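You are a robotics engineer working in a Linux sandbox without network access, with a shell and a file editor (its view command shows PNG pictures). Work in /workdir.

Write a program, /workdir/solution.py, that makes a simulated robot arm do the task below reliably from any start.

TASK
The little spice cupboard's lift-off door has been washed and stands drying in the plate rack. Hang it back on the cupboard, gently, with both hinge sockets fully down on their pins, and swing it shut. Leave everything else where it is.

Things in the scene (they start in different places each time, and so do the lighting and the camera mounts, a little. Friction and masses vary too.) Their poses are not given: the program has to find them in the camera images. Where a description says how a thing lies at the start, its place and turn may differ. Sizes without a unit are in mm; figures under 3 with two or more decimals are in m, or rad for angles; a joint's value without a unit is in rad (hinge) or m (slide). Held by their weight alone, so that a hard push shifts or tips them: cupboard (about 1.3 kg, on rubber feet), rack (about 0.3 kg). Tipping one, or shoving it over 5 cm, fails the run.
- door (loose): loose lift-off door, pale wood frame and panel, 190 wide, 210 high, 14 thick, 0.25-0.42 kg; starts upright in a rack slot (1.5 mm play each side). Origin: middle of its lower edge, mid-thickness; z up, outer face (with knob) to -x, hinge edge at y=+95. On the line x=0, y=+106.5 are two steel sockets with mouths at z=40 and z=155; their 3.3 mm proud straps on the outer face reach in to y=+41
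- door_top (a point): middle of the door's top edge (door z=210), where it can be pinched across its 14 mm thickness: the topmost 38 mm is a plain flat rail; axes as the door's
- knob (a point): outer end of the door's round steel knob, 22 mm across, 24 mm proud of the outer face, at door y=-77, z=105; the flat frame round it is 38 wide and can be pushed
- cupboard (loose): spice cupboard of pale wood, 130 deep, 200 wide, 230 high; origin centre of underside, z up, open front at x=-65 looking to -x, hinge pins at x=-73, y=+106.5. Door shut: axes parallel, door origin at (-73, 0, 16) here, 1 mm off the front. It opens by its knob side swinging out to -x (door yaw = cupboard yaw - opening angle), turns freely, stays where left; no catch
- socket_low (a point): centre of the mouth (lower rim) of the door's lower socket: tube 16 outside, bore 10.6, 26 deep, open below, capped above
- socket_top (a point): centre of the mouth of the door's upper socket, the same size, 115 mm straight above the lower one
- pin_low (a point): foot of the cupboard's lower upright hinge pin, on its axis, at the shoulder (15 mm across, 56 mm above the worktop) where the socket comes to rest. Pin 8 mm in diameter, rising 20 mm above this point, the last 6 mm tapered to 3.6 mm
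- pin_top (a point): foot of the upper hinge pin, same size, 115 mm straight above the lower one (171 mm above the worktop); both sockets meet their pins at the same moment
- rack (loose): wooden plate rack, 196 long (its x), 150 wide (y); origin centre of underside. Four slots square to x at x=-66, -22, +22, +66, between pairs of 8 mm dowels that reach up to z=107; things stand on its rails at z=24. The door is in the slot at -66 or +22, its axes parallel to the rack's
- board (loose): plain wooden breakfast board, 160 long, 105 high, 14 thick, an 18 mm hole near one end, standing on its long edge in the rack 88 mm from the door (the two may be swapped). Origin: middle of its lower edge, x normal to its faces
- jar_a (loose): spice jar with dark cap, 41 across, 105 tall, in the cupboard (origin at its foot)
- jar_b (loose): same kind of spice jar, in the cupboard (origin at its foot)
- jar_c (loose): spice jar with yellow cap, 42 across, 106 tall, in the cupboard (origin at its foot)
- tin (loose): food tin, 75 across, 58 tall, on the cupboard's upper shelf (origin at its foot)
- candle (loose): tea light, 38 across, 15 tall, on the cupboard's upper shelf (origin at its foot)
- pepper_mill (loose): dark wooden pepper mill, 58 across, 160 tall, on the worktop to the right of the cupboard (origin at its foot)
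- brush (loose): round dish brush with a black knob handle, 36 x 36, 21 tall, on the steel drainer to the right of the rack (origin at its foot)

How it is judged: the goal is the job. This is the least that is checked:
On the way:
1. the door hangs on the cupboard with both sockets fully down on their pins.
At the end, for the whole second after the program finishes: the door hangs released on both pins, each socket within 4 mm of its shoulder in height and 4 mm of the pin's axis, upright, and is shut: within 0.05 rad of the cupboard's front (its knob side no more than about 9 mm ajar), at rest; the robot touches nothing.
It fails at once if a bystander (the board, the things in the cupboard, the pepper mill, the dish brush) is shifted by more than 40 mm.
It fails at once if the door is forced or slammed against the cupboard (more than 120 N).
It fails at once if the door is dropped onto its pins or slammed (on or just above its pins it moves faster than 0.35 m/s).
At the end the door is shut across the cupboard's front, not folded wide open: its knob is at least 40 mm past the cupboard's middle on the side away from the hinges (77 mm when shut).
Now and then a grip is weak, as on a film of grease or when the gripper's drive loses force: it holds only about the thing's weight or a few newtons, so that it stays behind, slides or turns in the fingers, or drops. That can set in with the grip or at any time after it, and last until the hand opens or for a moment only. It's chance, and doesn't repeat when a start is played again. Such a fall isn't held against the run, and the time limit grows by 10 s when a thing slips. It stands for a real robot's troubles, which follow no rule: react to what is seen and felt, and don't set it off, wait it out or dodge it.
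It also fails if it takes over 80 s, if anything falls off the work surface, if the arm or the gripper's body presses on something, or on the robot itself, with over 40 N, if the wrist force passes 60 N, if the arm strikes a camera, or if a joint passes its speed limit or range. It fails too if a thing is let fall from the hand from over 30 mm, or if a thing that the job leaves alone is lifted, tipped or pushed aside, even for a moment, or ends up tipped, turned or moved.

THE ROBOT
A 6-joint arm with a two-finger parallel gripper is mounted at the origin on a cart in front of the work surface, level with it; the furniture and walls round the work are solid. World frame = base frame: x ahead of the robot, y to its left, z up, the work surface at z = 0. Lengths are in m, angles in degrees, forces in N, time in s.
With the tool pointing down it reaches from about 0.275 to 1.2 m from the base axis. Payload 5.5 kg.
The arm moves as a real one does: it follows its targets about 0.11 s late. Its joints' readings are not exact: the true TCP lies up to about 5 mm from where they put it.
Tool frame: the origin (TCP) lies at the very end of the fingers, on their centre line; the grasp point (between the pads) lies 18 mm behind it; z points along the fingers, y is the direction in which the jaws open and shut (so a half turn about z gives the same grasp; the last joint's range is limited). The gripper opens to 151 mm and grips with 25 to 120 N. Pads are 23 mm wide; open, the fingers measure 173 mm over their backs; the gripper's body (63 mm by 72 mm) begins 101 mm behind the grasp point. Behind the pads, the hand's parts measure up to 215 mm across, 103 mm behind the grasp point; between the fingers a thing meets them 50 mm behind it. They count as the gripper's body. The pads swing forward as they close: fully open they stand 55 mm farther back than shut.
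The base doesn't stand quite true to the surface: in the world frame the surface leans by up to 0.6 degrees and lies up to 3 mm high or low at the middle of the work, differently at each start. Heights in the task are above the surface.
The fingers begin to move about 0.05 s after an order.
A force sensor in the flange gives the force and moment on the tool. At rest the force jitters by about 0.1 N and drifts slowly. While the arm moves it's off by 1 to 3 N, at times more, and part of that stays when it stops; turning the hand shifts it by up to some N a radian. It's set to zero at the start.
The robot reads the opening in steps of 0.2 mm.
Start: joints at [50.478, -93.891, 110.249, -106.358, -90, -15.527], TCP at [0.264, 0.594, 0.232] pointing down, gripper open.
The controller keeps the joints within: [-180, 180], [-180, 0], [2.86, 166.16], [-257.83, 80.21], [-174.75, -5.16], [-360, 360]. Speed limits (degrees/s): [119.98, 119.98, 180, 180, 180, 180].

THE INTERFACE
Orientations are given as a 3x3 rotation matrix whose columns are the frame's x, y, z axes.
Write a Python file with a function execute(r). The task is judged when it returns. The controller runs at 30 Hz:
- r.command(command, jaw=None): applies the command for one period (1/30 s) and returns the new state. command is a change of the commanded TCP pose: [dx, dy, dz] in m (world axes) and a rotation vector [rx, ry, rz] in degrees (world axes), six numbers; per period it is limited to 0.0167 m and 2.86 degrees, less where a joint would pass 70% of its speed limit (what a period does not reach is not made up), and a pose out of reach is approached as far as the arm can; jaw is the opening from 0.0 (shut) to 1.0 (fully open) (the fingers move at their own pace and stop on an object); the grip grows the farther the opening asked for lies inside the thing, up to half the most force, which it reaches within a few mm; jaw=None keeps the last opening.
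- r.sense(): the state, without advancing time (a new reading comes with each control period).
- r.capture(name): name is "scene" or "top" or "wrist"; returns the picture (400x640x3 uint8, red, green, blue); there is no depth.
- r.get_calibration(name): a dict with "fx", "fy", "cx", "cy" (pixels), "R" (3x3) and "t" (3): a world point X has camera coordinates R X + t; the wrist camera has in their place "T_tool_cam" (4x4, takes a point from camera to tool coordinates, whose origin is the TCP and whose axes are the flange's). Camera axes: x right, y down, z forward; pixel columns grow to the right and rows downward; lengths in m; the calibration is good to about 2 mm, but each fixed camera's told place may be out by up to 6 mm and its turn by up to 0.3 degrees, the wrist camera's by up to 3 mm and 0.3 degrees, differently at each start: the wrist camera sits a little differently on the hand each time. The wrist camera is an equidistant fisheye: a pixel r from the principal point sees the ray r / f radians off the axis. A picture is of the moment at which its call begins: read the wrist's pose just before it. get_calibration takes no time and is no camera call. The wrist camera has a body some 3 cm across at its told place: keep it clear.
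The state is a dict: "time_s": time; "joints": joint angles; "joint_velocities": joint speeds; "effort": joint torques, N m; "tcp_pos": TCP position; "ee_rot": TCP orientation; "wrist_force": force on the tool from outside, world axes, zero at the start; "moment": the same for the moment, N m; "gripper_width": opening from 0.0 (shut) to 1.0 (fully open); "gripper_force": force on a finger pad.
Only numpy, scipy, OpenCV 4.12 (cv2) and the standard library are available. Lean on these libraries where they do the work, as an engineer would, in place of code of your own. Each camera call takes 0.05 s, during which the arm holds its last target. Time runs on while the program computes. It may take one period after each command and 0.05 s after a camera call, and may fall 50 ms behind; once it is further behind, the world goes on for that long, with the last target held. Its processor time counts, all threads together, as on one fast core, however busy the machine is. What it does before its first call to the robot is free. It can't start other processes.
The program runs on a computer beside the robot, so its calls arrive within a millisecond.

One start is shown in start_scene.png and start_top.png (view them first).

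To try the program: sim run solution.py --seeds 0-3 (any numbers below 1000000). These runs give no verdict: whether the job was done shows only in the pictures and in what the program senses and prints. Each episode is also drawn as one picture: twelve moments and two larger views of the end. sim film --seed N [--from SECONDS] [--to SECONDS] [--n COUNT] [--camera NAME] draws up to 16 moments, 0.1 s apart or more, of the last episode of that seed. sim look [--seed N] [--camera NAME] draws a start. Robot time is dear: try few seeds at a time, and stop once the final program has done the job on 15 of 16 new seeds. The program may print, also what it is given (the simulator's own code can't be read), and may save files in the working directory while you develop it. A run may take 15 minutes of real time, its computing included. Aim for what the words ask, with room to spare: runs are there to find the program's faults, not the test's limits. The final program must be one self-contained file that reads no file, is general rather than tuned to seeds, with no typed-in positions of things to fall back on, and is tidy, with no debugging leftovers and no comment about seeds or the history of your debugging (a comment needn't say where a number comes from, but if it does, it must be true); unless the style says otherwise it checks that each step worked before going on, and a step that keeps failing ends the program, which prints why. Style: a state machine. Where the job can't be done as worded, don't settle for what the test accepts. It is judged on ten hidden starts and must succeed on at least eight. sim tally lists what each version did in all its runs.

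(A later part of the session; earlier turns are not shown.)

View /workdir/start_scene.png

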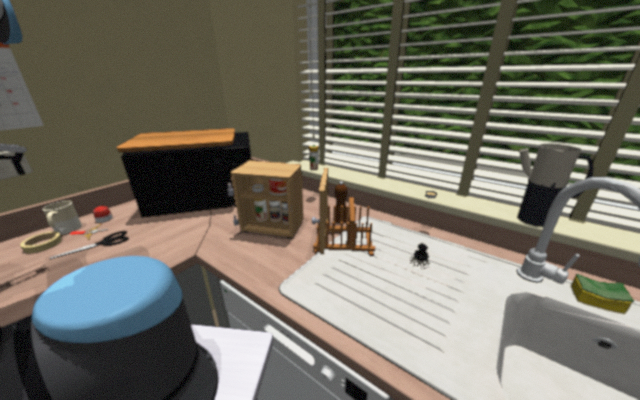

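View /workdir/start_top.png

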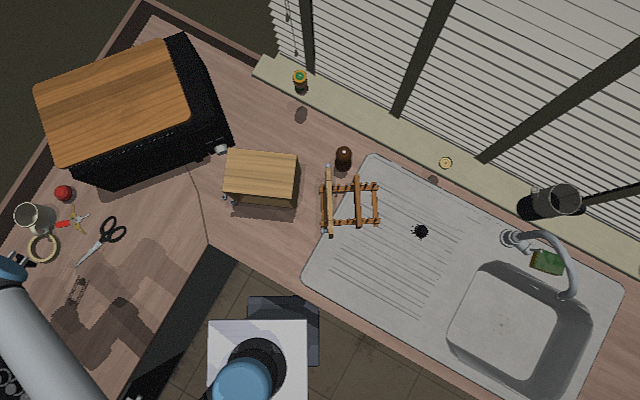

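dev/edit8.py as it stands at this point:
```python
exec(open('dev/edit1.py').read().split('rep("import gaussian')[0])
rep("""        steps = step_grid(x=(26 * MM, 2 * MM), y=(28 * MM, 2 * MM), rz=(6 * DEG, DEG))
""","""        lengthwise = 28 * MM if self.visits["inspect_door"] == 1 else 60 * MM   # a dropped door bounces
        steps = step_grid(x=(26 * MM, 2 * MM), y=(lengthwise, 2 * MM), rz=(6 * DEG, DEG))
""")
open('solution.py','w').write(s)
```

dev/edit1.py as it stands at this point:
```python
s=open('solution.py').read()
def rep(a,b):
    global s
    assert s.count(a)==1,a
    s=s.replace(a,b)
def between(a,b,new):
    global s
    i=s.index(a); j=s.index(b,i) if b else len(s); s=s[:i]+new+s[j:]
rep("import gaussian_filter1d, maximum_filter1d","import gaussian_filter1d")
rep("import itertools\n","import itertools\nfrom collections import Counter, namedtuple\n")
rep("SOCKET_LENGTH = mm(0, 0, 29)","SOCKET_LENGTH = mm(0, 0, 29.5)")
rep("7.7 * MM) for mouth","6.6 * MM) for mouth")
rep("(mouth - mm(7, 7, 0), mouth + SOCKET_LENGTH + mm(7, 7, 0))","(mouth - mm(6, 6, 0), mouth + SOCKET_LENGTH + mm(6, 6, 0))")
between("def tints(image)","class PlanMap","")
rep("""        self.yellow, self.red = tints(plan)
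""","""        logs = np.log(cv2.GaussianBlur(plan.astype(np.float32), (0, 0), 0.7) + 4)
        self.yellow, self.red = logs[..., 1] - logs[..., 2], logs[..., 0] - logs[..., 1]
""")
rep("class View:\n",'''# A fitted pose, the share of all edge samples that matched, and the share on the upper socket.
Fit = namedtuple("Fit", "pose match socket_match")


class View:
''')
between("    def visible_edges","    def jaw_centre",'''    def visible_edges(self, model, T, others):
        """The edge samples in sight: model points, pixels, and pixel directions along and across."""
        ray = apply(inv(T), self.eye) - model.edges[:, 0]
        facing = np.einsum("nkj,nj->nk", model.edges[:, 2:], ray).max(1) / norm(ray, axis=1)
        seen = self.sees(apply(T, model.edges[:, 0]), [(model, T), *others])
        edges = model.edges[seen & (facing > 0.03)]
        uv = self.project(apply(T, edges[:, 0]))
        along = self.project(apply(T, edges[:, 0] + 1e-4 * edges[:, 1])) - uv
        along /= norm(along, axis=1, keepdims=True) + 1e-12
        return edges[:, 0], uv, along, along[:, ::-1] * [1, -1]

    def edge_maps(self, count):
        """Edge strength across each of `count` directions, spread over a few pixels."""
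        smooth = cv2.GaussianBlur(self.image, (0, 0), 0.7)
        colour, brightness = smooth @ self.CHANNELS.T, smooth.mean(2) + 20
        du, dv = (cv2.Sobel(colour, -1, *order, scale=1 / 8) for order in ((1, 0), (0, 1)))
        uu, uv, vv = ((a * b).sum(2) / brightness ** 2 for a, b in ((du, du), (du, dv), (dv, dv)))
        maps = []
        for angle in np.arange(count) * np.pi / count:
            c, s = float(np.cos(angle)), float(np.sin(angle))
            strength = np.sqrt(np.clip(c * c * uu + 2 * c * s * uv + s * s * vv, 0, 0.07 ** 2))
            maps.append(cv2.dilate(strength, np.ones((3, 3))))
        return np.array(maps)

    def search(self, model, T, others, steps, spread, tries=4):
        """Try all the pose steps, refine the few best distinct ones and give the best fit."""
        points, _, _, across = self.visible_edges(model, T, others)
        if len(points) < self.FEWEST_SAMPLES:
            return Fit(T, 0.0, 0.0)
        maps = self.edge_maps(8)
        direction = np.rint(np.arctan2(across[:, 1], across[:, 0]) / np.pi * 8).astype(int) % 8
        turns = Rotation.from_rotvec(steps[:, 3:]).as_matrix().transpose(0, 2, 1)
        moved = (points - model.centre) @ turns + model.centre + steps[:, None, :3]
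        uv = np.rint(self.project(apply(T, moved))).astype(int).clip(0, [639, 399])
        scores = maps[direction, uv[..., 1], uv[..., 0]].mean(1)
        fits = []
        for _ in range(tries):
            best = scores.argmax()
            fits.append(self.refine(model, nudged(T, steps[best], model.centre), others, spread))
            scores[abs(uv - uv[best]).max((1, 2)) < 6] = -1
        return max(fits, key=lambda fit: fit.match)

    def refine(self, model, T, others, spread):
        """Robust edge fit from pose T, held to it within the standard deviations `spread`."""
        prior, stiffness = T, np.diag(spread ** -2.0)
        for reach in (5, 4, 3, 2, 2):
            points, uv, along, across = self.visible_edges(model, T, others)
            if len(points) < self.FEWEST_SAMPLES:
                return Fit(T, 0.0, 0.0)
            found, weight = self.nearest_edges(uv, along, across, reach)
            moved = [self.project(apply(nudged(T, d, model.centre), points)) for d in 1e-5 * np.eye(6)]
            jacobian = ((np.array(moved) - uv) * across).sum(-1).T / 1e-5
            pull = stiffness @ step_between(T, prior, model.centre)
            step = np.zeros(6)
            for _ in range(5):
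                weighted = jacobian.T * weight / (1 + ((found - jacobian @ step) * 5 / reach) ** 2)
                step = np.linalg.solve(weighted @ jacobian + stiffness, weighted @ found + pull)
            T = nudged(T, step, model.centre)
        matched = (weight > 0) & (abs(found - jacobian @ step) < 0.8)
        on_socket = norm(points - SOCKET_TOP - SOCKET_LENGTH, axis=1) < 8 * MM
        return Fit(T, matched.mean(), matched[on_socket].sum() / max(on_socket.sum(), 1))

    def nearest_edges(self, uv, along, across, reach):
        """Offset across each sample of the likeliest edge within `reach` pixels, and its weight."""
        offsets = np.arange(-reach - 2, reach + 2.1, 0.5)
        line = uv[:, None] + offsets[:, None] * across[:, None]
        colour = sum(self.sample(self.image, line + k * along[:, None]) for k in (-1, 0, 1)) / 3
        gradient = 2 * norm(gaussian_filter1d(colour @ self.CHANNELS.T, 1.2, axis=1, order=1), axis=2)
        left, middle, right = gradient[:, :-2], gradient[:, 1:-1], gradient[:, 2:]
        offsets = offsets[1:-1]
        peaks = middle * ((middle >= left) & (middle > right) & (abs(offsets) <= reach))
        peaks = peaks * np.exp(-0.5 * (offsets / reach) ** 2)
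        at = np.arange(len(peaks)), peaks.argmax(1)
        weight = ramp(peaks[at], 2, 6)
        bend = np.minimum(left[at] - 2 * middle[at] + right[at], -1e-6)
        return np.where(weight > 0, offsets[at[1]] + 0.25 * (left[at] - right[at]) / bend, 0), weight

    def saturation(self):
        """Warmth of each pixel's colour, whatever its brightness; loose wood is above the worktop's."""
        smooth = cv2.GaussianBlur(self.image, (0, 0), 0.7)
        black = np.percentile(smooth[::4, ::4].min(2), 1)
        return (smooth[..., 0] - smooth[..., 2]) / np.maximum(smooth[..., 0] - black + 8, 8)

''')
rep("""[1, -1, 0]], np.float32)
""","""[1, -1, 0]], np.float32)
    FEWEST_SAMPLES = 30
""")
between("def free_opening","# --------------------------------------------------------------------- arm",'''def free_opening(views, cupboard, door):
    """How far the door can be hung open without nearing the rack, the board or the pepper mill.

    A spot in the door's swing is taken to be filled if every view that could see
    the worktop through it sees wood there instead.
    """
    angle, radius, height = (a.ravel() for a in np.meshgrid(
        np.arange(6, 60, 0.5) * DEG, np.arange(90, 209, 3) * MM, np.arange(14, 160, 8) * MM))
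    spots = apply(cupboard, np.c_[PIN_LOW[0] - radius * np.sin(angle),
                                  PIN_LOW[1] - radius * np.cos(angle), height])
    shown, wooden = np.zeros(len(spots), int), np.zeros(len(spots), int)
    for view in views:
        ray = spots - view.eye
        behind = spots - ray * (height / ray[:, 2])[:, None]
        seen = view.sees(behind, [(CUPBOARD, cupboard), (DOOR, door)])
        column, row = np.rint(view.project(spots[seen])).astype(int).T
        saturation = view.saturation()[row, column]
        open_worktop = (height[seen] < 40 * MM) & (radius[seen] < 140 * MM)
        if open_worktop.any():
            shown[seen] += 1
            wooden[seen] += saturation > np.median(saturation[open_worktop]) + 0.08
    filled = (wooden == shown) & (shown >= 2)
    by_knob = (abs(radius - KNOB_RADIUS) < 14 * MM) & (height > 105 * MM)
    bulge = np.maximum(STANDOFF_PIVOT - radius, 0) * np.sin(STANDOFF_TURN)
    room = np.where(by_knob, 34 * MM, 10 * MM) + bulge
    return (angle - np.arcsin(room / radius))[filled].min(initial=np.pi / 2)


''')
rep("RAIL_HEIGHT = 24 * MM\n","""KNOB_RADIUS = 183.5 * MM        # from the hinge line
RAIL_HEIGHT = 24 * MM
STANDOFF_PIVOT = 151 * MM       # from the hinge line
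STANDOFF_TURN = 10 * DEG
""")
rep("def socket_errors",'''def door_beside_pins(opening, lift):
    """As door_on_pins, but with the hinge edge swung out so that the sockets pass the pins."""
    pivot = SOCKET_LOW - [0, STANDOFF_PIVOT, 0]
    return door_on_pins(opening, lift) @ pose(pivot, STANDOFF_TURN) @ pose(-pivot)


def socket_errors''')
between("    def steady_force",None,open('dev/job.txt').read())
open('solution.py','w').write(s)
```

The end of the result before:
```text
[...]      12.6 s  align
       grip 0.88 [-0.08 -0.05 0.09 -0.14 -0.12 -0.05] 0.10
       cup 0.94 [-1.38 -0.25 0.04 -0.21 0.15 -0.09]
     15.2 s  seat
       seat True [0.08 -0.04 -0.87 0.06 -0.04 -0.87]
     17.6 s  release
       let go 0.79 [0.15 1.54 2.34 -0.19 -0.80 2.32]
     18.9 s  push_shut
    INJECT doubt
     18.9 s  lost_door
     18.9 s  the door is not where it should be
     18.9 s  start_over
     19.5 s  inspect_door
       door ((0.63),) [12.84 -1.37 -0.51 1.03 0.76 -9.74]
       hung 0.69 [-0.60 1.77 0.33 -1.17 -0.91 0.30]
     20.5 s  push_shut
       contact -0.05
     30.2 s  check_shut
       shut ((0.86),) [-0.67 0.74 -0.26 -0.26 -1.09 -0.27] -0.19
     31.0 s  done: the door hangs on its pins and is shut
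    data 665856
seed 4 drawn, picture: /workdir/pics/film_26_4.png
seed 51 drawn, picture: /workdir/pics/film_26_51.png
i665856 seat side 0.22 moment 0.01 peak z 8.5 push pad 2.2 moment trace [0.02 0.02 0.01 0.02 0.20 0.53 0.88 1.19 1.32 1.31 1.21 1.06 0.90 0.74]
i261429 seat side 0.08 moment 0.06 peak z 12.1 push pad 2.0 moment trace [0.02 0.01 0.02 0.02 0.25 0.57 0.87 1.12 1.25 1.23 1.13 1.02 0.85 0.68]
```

```bash
cd /workdir; cp solution.py dev/debug.py; grep -v '#DBG' dev/debug.py > solution.py; awk 'length>110{print FILENAME": "FNR": "length}' solution.py; sed -n '/^class Arm/,$p' solution.py
```

```text
solution.py: 701: 112
class Arm:
    """Smooth, force-guarded moves of the commanded pose, and wrist pictures."""
    TURN_RATE = 70 * DEG

    def __init__(self, robot):
        self.robot = robot
        self.state = robot.sense()
        self.target = tool_pose(self.state)
        self.calibration = dict(robot.get_calibration("wrist"))

    @property
    def force(self):
        return np.array(self.state["wrist_force"])

    @property
    def gap(self):
        return self.state["gripper_width"] * JAW_SPAN

    def step(self, target, gap=None):
        change = np.r_[target[:3, 3] - self.target[:3, 3], rotvec(target @ inv(self.target)) / DEG]
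        self.state = self.robot.command(change, None if gap is None else gap / JAW_SPAN)
        self.target = target

    def path(self, goal, speed):
        """Poses, one a period, along a straight line that eases in and out."""
        start = self.target
        shift, turn = goal[:3, 3] - start[:3, 3], rotvec(goal @ inv(start))
        duration = np.pi / 2 * max(norm(shift) / speed, norm(turn) / self.TURN_RATE,
                                   np.sqrt(norm(shift) / 0.8), 0.1)
        for phase in np.linspace(0, np.pi, int(duration / PERIOD) + 2)[1:]:
            share = (1 - np.cos(phase)) / 2
            T = np.eye(4)
            T[:3, :3] = Rotation.from_rotvec(share * turn).as_matrix() @ start[:3, :3]
            T[:3, 3] = start[:3, 3] + share * shift
            yield T

    def move(self, goal, speed=0.4, gap=None, bump=25.0):
        free = self.force
        for T in self.path(goal, speed):
            self.step(T, gap)
            if norm(self.force - free) > bump:
                raise Fault("the hand ran into something")

    def wait(self, seconds):
        for _ in range(round(seconds / PERIOD)):
            self.step(self.target)

    def settle(self):
        for _ in range(14):
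            self.step(self.target)
            error = step_between(self.target, tool_pose(self.state), np.zeros(3))
            if norm(error[:3]) < 0.1 * MM and norm(error[3:]) < 0.02 * DEG:
                return
        if norm(error[:3]) > 5 * MM:
            raise Fault("the arm cannot reach its target")

    def set_jaws(self, gap):
        """Order an opening and wait for the fingers to stop."""
        self.step(self.target, gap)
        self.wait(0.1)
        for _ in range(30):
            before = self.gap
            self.wait(0.1)
            if abs(self.gap - before) < 0.3 * MM:
                return

    def picture(self):
        self.state = self.robot.sense()
        return View(self.robot.capture("wrist"), self.calibration, self.state)

    def look(self):
        self.settle()
        return self.picture()

    def steady_load(self):
        """Mean force and moment with the arm at rest."""
        readings = []
        for _ in range(3):
            self.step(self.target)
            readings.append([self.force, self.state["moment"]])
        return np.mean(readings, axis=0)

    def back_off(self):
        """Take back what the lagging arm has not yet travelled, so that a touch stays light."""
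        self.step(pose(self.state["tcp_pos"] - self.target[:3, 3]) @ self.target)

    def lower_to_touch(self, up, distance, slow_from):
        """Descend against `up`, giving way to side forces; True once something bears the load."""
        free = self.steady_load()[0]
        start = self.target[:3, 3] @ up

        def give_way(drop):
            push = self.force - free
            side = push - up * (push @ up)
            speed = max(norm(side) - 1.2, 0) * 1.2 * MM
            self.step(pose((speed * side / (norm(side) + 1e-9) - up * drop) * PERIOD) @ self.target)
            return speed > 0

        for _ in range(5):
            while (self.force - free) @ up < 4.5:
                travel = start - self.target[:3, 3] @ up
                if travel > distance:
                    return False
                give_way(15 * MM if travel < slow_from else 7 * MM)
            travel = start - self.target[:3, 3] @ up
            self.back_off()
            if travel > slow_from or not any([give_way(0) for _ in range(10)][4:]):
                break
        return True


# --------------------------------------------------------------------- job

class Job:
    """State machine: each state does one step, checks it and returns the next state."""
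    MAX_VISITS = 4
    GOOD_MATCH = 0.5
    CLEAR_MATCH = 0.7
    SLIP_PIXELS = 1.5
    HAND_LEAN = 18 * DEG
    WIDE_OPENING = 40 * DEG
    DEEP_GRIP_OPENING = 34 * DEG    # below this only the thin fingertips fit behind the door
    LEAST_OPENING = 6.5 * DEG
    SHUT = 1.2 * DEG
    HOVER = PIN_HEIGHT + 5 * MM
    CARRY_HEIGHT = 255 * MM         # of the door's lower edge: above the cupboard

    def __init__(self, robot):
        self.robot = robot
        self.arm = Arm(robot)
        self.visits = Counter()
        self.survey = []
        self.cupboard = self.door = None    # world poses, as last measured
        self.stand = None                   # world pose of the door where it last stood
        self.in_rack = True
        self.grip = None                    # intended tool pose in the door's frame
        self.held = None                    # measured door pose in the tool's frame
        self.grip_failed = False            # the door has slipped since the jaws last closed
        self.opening = None                 # angle at which the door is hung, or now hangs

    def run(self):
        state = self.find_things
        while state:
            name = state.__name__
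            self.visits[name] += 1
            if self.visits[name] > self.MAX_VISITS:
                raise Fault(f"step {name} keeps failing")
            self.say(name)
            state = state()

    def say(self, text):
        print(f"{self.arm.state['time_s']:5.1f} s  {text}")

    # -- helpers

    def hand_for(self, door_in_cupboard):
        return self.cupboard @ door_in_cupboard @ inv(self.held)

    def pusher(self, opening):
        """Shut fingertips against the top rail, at the door's knob side."""
        return self.cupboard @ door_on_pins(opening) @ hand_pose(mm(-18, -72, 172), 0, 20 * DEG)

    def front_view(self):
        """Look down at the cupboard's top, its front and the worktop before it."""
        self.arm.move(self.cupboard @ hand_pose(mm(-150, 20, 280), 0, 22 * DEG))
        return self.arm.look()

    def loosen(self):
        self.arm.set_jaws(24 * MM if self.opening >= self.DEEP_GRIP_OPENING else 17 * MM)

    def door_is_between_fingers(self):
        return 9 * MM < self.arm.gap < 16 * MM

    def fit_in_jaws(self, view):
        """The door's fit, and how many pixels its hinge corner has moved since it was measured."""
        expected = view.tool @ self.held
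        others = [(CUPBOARD, self.cupboard)]
        marks = np.array([SOCKET_TOP + SOCKET_LENGTH, mm(0, 95, 210)])

        def shift(fit):
            return abs(view.project(apply(fit.pose, marks)) - view.project(apply(expected, marks))).max()

        fit = view.refine(DOOR, expected, others, spread(3, 1.5, 2, 1))
        if shift(fit) > self.SLIP_PIXELS or fit.match < self.CLEAR_MATCH:
            steps = step_grid(y=(15 * MM, 1.5 * MM), z=(30 * MM, 3 * MM), rx=(12 * DEG, 1.2 * DEG))
            found = view.search(DOOR, expected @ pose(mm(0, 0, -20)), others, steps, spread(3, 4, 2, 1), 8)
            fit = found if found.match > fit.match + 0.05 else fit
        return fit, shift(fit)

    def watch_grip(self, view, remeasure=False):
        """Note any slip of the door in the fingers; False if it has left them."""
        if not self.door_is_between_fingers():
            return False
        fit, shift = self.fit_in_jaws(view)
        seen = fit.match >= self.GOOD_MATCH
        if shift > self.SLIP_PIXELS or not seen:
            self.say("the door has slipped in the fingers")
            self.grip_failed = True
        if seen and (self.grip_failed or remeasure):
            self.held = inv(view.tool) @ fit.pose
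        self.door = view.tool @ self.held
        return True

    def has_slid_far(self, view):
        """A coarser test for over the pins, where the hinge's halves blend in the picture."""
        if not self.door_is_between_fingers():
            return True
        fit, shift = self.fit_in_jaws(view)
        return shift > 2 * self.SLIP_PIXELS or fit.match < self.GOOD_MATCH

    def felt_height(self):
        """Height of the sockets above the shoulders, if the door has not slid in the fingers."""
        return socket_errors(self.cupboard, tool_pose(self.arm.state) @ self.held)[1, 2]

    def seen_height(self, view):
        """Height of the sockets above the shoulders; NaN if the door is not seen on the hinge line."""
        steps = step_grid(x=(MM, MM), y=(2 * MM, MM), z=(28 * MM, MM))
        fit = view.search(DOOR, self.cupboard @ door_on_pins(self.opening, 12 * MM),
                          [(CUPBOARD, self.cupboard)], steps, spread(0.7, 3, 0.3, 1))
        error = socket_errors(self.cupboard, fit.pose)
        if fit.match < 0.55 or abs(error[:, :2]).max() > 3.5 * MM:
            return np.nan
        return error[1, 2]

    # -- states: finding

    def find_things(self):
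        plan = PlanMap(self.robot.capture("top"), self.robot.get_calibration("top"))
        top = mm(130, 200)
        score, self.cupboard = plan.best_rectangle(plan.pale_wood(0.40), top, np.arange(-88, 90, 4) * DEG)
        if score < 0.25:
            self.say("no cupboard in the top picture")
            return self.find_things
        reddest = max(np.median(plan.red[plan.outside(self.cupboard, top) < -10 * MM]) + 0.11, 0.32)
        clear = plan.outside(self.cupboard @ pose(mm(-15, 0, 0)), top + mm(30, 0)) > 12 * MM
        score, door = plan.best_rectangle(plan.pale_wood(reddest) * clear, mm(14, 190),
                                          np.arange(-180, 0, 3) * DEG)
        if score < 0.2:
            self.say("no door in the top picture")
            return self.find_things
        self.door = raised(door, RAIL_HEIGHT)
        offset = self.arm.picture().jaw_centre()
        self.arm.calibration["T_tool_cam"] = pose((0, -offset, 0)) @ self.arm.calibration["T_tool_cam"]
        return self.inspect_cupboard

    def inspect_cupboard(self):
        view = self.front_view()
        steps = step_grid(x=(26 * MM, 2 * MM), y=(26 * MM, 2 * MM), rz=(5 * DEG, DEG))
        fit = view.search(CUPBOARD, self.cupboard, [(DOOR, self.door)], steps, spread(10, 4, 0.6, 3))
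        self.cupboard = fit.pose
        if fit.match < self.GOOD_MATCH:
            self.say("the cupboard's edges do not match the picture")
            return self.inspect_cupboard
        self.arm.move(self.cupboard @ hand_pose(mm(-185, -90, 280), 0, 12 * DEG))
        self.survey = [view, self.arm.look()]
        return self.inspect_door

    def inspect_door(self):
        aside = 75 + 25 * self.visits["inspect_door"]
        self.arm.move(self.door @ hand_pose(mm(-aside, -10, 275), np.pi / 2), gap=JAW_SPAN)
        view = self.arm.look()
        lengthwise = 28 * MM if self.visits["inspect_door"] == 1 else 60 * MM   # a dropped door bounces
        steps = step_grid(x=(26 * MM, 2 * MM), y=(lengthwise, 2 * MM), rz=(6 * DEG, DEG))
        fit = view.search(DOOR, self.door, [(CUPBOARD, self.cupboard)], steps, spread(10, 4, 1, 3))
        if not self.in_rack:
            hung = view.search(DOOR, self.cupboard @ door_on_pins(self.opening), [(CUPBOARD, self.cupboard)],
                               step_grid(x=(4 * MM, MM), y=(4 * MM, MM), rz=(2 * DEG, DEG)), spread(4, 2, 1, 3))
            best = max(hung, fit, key=lambda f: f.match)
            if best.match >= self.GOOD_MATCH and abs(socket_errors(self.cupboard, best.pose)).max() < 7 * MM:
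                self.opening = -yaw_of(inv(self.cupboard) @ best.pose)
                return self.push_shut
        if fit.match < self.GOOD_MATCH:
            self.say("no upright door is seen where it should stand")
            return self.inspect_door
        self.door = fit.pose
        self.survey.append(view)
        return self.plan_hanging if self.grip is None else self.reach_for_door

    def plan_hanging(self):
        free = free_opening(self.survey, self.cupboard, self.door)
        if free < self.LEAST_OPENING:
            raise Fault("the rack, the board or the pepper mill stands so close before the cupboard "
                        "that the door cannot be hung without pushing it; nothing has been touched")
        self.opening = min(free, self.WIDE_OPENING)
        tip = mm(0, -3, 167) if self.opening >= self.DEEP_GRIP_OPENING else mm(0, -18, 186)
        self.grip = hand_pose(tip, np.pi / 2, -self.HAND_LEAN)
        self.say(f"the door will be hung {self.opening / DEG:.0f} degrees open")
        return self.reach_for_door

    # -- states: fetching

    def reach_for_door(self):
        above = DOOR_TOP[2] - self.grip[2, 3] + 12 * MM
        self.arm.move(raised(self.door @ self.grip, above + 15 * MM), gap=32 * MM)
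        self.arm.move(raised(self.door @ self.grip, above))
        fit = self.arm.look().refine(DOOR, self.door, [(CUPBOARD, self.cupboard)], spread(4, 1.5, 0.4, 1))
        if fit.match < self.GOOD_MATCH:
            self.say("the door is not under the fingers")
            return self.start_over
        self.door = fit.pose
        return self.grasp

    def grasp(self):
        arm = self.arm
        arm.move(self.door @ self.grip, 0.15)
        arm.settle()
        arm.set_jaws(18 * MM)
        arm.set_jaws(0.0)
        self.stand = self.door
        if not self.door_is_between_fingers():
            self.say("the fingers did not close on the door")
            return self.start_over
        view = arm.picture()
        fit = view.refine(DOOR, self.door, [], spread(3, 2, 1, 1))
        self.held = inv(view.tool) @ fit.pose
        self.grip_failed = False
        return self.lift

    def lift(self):
        self.arm.move(raised(self.arm.target, 15 * MM), 0.1)
        self.arm.wait(0.1)
        if not self.watch_grip(self.arm.picture()):
            return self.lost_door
        if self.grip_failed:
            return self.set_down
        return self.carry if self.in_rack else self.align

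    def carry(self):
        arm = self.arm
        arm.move(raised(arm.target, self.CARRY_HEIGHT - self.door[2, 3]), 0.35)
        if not self.watch_grip(arm.picture()):
            return self.lost_door
        self.in_rack = False
        self.stand = self.cupboard @ door_beside_pins(self.opening, SOCKET_LOW[2] - PIN_LOW[2])
        if self.grip_failed:
            arm.move(raised(arm.target, self.CARRY_HEIGHT - self.door[2, 3]))
        arm.move(raised(self.stand, self.CARRY_HEIGHT) @ inv(self.held))
        return self.align if self.watch_grip(arm.picture()) else self.lost_door

    # -- states: hanging

    def align(self):
        """Measure sockets and pins in one picture, then bring the sockets over the pins."""
        arm = self.arm
        arm.move(self.hand_for(door_beside_pins(self.opening, self.HOVER)), 0.3)
        view = arm.look()
        if not self.watch_grip(view, remeasure=True):
            return self.lost_door
        if self.grip_failed:
            return self.set_down
        steps = step_grid(x=(9 * MM, MM), y=(9 * MM, MM), z=(3 * MM, 3 * MM), rz=(DEG, DEG))
        fit = view.search(CUPBOARD, self.cupboard, [(DOOR, self.door)], steps, spread(4, 3, 0.6, 1), tries=6)
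        if fit.match < self.GOOD_MATCH:
            self.say("the pins cannot be made out")
            return self.align
        self.cupboard = fit.pose
        arm.move(self.hand_for(door_on_pins(self.opening, self.HOVER)), 0.08)
        arm.settle()
        return self.seat

    def seat(self):
        arm = self.arm
        touched = (self.door_is_between_fingers()
                   and arm.lower_to_touch(self.cupboard[:3, 2], self.HOVER + 6 * MM, self.HOVER - 4 * MM))
        view = arm.look()
        # Below the pins' tapered ends only the shoulders can stop the door.
        if touched and -6 * MM < self.felt_height() < 10 * MM:
            return self.release
        if self.has_slid_far(view) and abs(self.seen_height(view)) < 9 * MM:
            return self.release
        self.say("the sockets are not down on the pins")
        return self.withdraw

    def release(self):
        self.loosen()
        self.arm.move(raised(self.arm.target, 65 * MM), 0.15)
        fit = self.arm.look().refine(DOOR, self.cupboard @ door_on_pins(self.opening),
                                     [(CUPBOARD, self.cupboard)], spread(1.5, 1, 0.5, 2))
        return self.push_shut if fit.match >= 0.6 else self.lost_door

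    # -- states: closing

    def push_shut(self):
        arm = self.arm
        start, near = max(self.opening, 0) + 5 * DEG, 3 * DEG
        arm.move(raised(self.pusher(start), 70 * MM), gap=0.0)
        arm.move(self.pusher(start), 0.15)
        for phase in np.linspace(0, np.pi, int((start - near) / (14 * DEG) / PERIOD) + 12):
            arm.step(self.pusher(near + (start - near) * (1 + np.cos(phase)) / 2))
            if arm.state["gripper_force"] > 4:
                break
        else:
            arm.settle()
            self.creep_shut(near)
        arm.move(arm.target @ pose(mm(-14, 0, -5)), 0.1)
        arm.move(raised(arm.target, 80 * MM))
        return self.check_shut

    def creep_shut(self, start):
        """Push slowly until the door is felt to meet the cupboard, then ease off so it stays there."""
        free = self.arm.steady_load()[1]
        step = 1.5 * DEG * PERIOD
        for opening in np.arange(start, -4 * DEG, -step):
            self.arm.step(self.pusher(opening))
            if norm(self.arm.state["moment"] - free) > 0.3:
                break
        for k in range(24):
            self.arm.step(self.pusher(opening + k * step / 2))

    def check_shut(self):
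        view = self.front_view()
        shut = self.cupboard @ door_on_pins(0)
        self.cupboard = view.refine(CUPBOARD, self.cupboard, [(DOOR, shut)], spread(4, 3, 0.5, 1)).pose
        steps = np.array([step_between(door_on_pins(0), door_on_pins(angle), DOOR.centre)
                          for angle in np.arange(0, self.opening + 3 * DEG, 0.3 * DEG)])
        fit = view.search(DOOR, self.cupboard @ door_on_pins(0), [(CUPBOARD, self.cupboard)], steps,
                          spread(1.5, 1.5, 0.5, 1))
        error = socket_errors(self.cupboard, fit.pose)
        self.opening = -yaw_of(inv(self.cupboard) @ fit.pose)
        if fit.match < 0.6 or abs(error).max() > 6 * MM:
            raise Fault("the door is not seen hanging on its pins")
        if self.opening > self.SHUT:
            self.say(f"the door is still {self.opening / DEG:.1f} degrees ajar")
            return self.push_shut
        self.say("done: the door hangs on its pins and is shut")
        return None

    # -- states: recovery

    def withdraw(self):
        """Lift the sockets clear of the pins and take them aside for a fresh look."""
        arm = self.arm
        if not self.door_is_between_fingers():
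            return self.lost_door
        view = arm.look()
        height = self.felt_height()
        if self.has_slid_far(view):
            height = np.fmin(height, self.seen_height(view))
        arm.move(raised(arm.target, max(self.HOVER + 2 * MM - height, 0)), 0.05)
        view = arm.look()
        if self.has_slid_far(view) and self.seen_height(view) < PIN_HEIGHT:
            self.say("the door has stayed on the pins")
            return self.seat
        arm.move(self.hand_for(door_beside_pins(self.opening, self.felt_height())), 0.04, bump=6.0)
        return self.align

    def set_down(self):
        """Stand a slipping door on its lower edge, between loose fingers, to grip it afresh."""
        arm = self.arm
        over_stand = self.door[2, 3] - self.stand[2, 3]
        if not self.in_rack:
            arm.move(raised(self.stand, over_stand) @ inv(self.held), 0.06)
        arm.settle()
        farthest = arm.target[2, 3] - (self.stand @ self.grip)[2, 3] + 4 * MM
        arm.lower_to_touch(self.stand[:3, 2], farthest, over_stand - 6 * MM)
        self.loosen()
        arm.wait(0.3)
        view = arm.look()
        steps = step_grid(x=(4 * MM, MM), y=(20 * MM, MM), ry=(DEG, DEG))
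        fit = view.search(DOOR, self.stand, [(CUPBOARD, self.cupboard)], steps, spread(4, 2, 0.7, 1))
        if fit.match < self.GOOD_MATCH:
            self.door = self.stand
            return self.start_over
        self.door = fit.pose
        return self.grasp

    def lost_door(self):
        self.say("the door is not where it should be")
        self.door = self.stand
        return self.start_over

    def start_over(self):
        """Take the hand clear and look for the door again."""
        self.loosen()
        self.arm.move(raised(self.arm.target, max(300 * MM - self.arm.target[2, 3], 0)), 0.15)
        return self.inspect_door


def execute(r):
    try:
        Job(r).run()
    except Fault as fault:
        print(f"stopped: {fault}")
```

```bash
cd /workdir; cp dev/debug.py solution.py; cat > dev/edit10.py <<'E'
exec(open('dev/edit1.py').read().split('rep("import gaussian')[0])
rep("return 9 * MM < self.arm.gap < 16 * MM","return 5 * MM < self.arm.gap < 16 * MM")
rep("""    GOOD_MATCH = 0.5
    CLEAR_MATCH = 0.7
""","""    GOOD_MATCH = 0.5                # shares of an outline: enough to act on,
    HUNG_MATCH = 0.6                # enough to call the door hung,
    CLEAR_MATCH = 0.7               # enough to seek no better fit
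""")
rep("fit.match < 0.55 or","fit.match < self.HUNG_MATCH or")
rep("fit.match >= 0.6 else","fit.match >= self.HUNG_MATCH else")
rep("fit.match < 0.6 or","fit.match < self.HUNG_MATCH or")
rep("""            hung = view.search(DOOR, self.cupboard @ door_on_pins(self.opening), [(CUPBOARD, self.cupboard)],
                               step_grid(x=(4 * MM, MM), y=(4 * MM, MM), rz=(2 * DEG, DEG)), spread(4, 2, 1, 3))
""","""            steps = step_grid(x=(4 * MM, MM), y=(4 * MM, MM), rz=(2 * DEG, DEG))
            hung = view.search(DOOR, self.cupboard @ door_on_pins(self.opening),
                               [(CUPBOARD, self.cupboard)], steps, spread(4, 2, 1, 3))
""")
rep("""        fit = view.search(DOOR, self.cupboard @ door_on_pins(0), [(CUPBOARD, self.cupboard)], steps,
                          spread(1.5, 1.5, 0.5, 1))""","""        fit = view.search(DOOR, self.cupboard @ door_on_pins(0), [(CUPBOARD, self.cupboard)],
                          steps, spread(1.5, 1.5, 0.5, 1))""")
rep('''self.say("done: the door hangs on its pins and is shut")''','''self.say(f"done: the door hangs on its pins, shut to {self.opening / DEG:.1f} degrees")''')
rep("""        self.door = raised(door, RAIL_HEIGHT)
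        offset""","""        self.door = raised(door, RAIL_HEIGHT)
        # Correct the wrist camera's told place sideways, so that the jaws close evenly on the door.
        offset""")
rep("""        score, door = plan.best_rectangle(""","""        # The yaws tried are those with the door's hinge edge away from the robot.
        score, door = plan.best_rectangle(""")
open('solution.py','w').write(s)
E
python3 dev/edit10.py; cp solution.py dev/debug.py; grep -v '#DBG' dev/debug.py > solution.py
cat > dev/brief.sh <<'E'
cd /workdir; sim run solution.py --seeds $1 | tee -a dev/final.log | awk '/^seed .*: /{print "";print} /peaks/{print} /^ +[0-9.]+ s  [a-z_]+$/{printf "%s ",$3; next} /^    /{printf "[%s] ",$0} /picture/{print}' | tr -s ' '
E
bash dev/brief.sh 100-107
```

```text

seed 100: ran (31.31 s, 1.64 s of it while the program computed)
 peaks (forces smoothed over 0.04 s; joint_speed as a share of its limit): {'wrist_N': 6.97, 'joint_speed': 0.4}
find_things inspect_cupboard inspect_door plan_hanging [ 5.5 s the door will be hung 40 degrees open] reach_for_door grasp lift carry align seat release push_shut check_shut [ 29.9 s done: the door hangs on its pins, shut to -0.1 degrees] 
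seed 101: ran (30.92 s, 2.15 s of it while the program computed)
 peaks (forces smoothed over 0.04 s; joint_speed as a share of its limit): {'wrist_N': 7.15, 'joint_speed': 0.42}
find_things inspect_cupboard inspect_door plan_hanging [ 5.6 s the door will be hung 40 degrees open] reach_for_door grasp lift carry align seat release push_shut check_shut [ 29.5 s done: the door hangs on its pins, shut to -0.1 degrees] 
seed 102: ran (30.73 s, 2.23 s of it while the program computed)
 peaks (forces smoothed over 0.04 s; joint_speed as a share of its limit): {'wrist_N': 7.48, 'joint_speed': 0.46}
find_things inspect_cupboard inspect_door plan_hanging [ 5.7 s the door will be hung 40 degrees open] reach_for_door grasp lift carry align seat release push_shut check_shut [ 29.3 s done: the door hangs on its pins, shut to -0.4 degrees] 
seed 103: ran (30.89 s, 1.93 s of it while the program computed)
 peaks (forces smoothed over 0.04 s; joint_speed as a share of its limit): {'wrist_N': 7.23, 'joint_speed': 0.47}
find_things inspect_cupboard inspect_door plan_hanging [ 5.5 s the door will be hung 40 degrees open] reach_for_door grasp lift carry align seat release push_shut check_shut [ 29.5 s done: the door hangs on its pins, shut to 0.2 degrees] 
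seed 104: ran (36.06 s, 2.44 s of it while the program computed)
 peaks (forces smoothed over 0.04 s; joint_speed as a share of its limit): {'wrist_N': 7.18, 'joint_speed': 0.49}
find_things inspect_cupboard inspect_door plan_hanging [ 5.5 s the door will be hung 40 degrees open] reach_for_door grasp lift [ 9.3 s the door has slipped in the fingers] set_down grasp lift carry align seat release push_shut check_shut [ 34.6 s done: the door hangs on its pins, shut to -0.1 degrees] 
seed 105: ran (30.77 s, 1.94 s of it while the program computed)
 peaks (forces smoothed over 0.04 s; joint_speed as a share of its limit): {'wrist_N': 7.23, 'joint_speed': 0.4}
find_things inspect_cupboard inspect_door plan_hanging [ 5.6 s the door will be hung 40 degrees open] reach_for_door grasp lift carry align seat release push_shut check_shut [ 29.4 s done: the door hangs on its pins, shut to -0.2 degrees] 
seed 106: ran (28.61 s, 4.04 s of it while the program computed)
 peaks (forces smoothed over 0.04 s; joint_speed as a share of its limit): {'wrist_N': 8.99, 'joint_speed': 0.43}
find_things inspect_cupboard inspect_door plan_hanging [ 5.8 s the door will be hung 40 degrees open] reach_for_door grasp lift [ 9.7 s the door has slipped in the fingers] set_down grasp lift [ 14.4 s the door has slipped in the fingers] set_down grasp lift [ 19.2 s the door has slipped in the fingers] set_down grasp lift [ 23.8 s the door has slipped in the fingers] set_down [ stopped: step grasp keeps failing] 
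seed 107: ran (30.88 s, 1.92 s of it while the program computed)
 peaks (forces smoothed over 0.04 s; joint_speed as a share of its limit): {'wrist_N': 6.09, 'joint_speed': 0.51}
find_things inspect_cupboard inspect_door plan_hanging [ 5.7 s the door will be hung 40 degrees open] reach_for_door grasp lift carry align seat release push_shut check_shut [ 29.5 s done: the door hangs on its pins, shut to -0.2 degrees] 
seed 100 drawn, picture: /workdir/pics/film_34_100.png
seed 100 drawn, picture: /workdir/pics/film_34_100.png

seed 101 drawn, picture: /workdir/pics/film_34_101.png
seed 101 drawn, picture: /workdir/pics/film_34_101.png

seed 102 drawn, picture: /workdir/pics/film_34_102.png
seed 102 drawn, picture: /workdir/pics/film_34_102.png

seed 103 drawn, picture: /workdir/pics/film_34_103.png
seed 103 drawn, picture: /workdir/pics/film_34_103.png

seed 104 drawn, picture: /workdir/pics/film_34_104.png
seed 104 drawn, picture: /workdir/pics/film_34_104.png

seed 105 drawn, picture: /workdir/pics/film_34_105.png
seed 105 drawn, picture: /workdir/pics/film_34_105.png

seed 106 drawn, picture: /workdir/pics/film_34_106.png
seed 106 drawn, picture: /workdir/pics/film_34_106.png

seed 107 drawn, picture: /workdir/pics/film_34_107.png
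seed 107 drawn, picture: /workdir/pics/film_34_107.png
```

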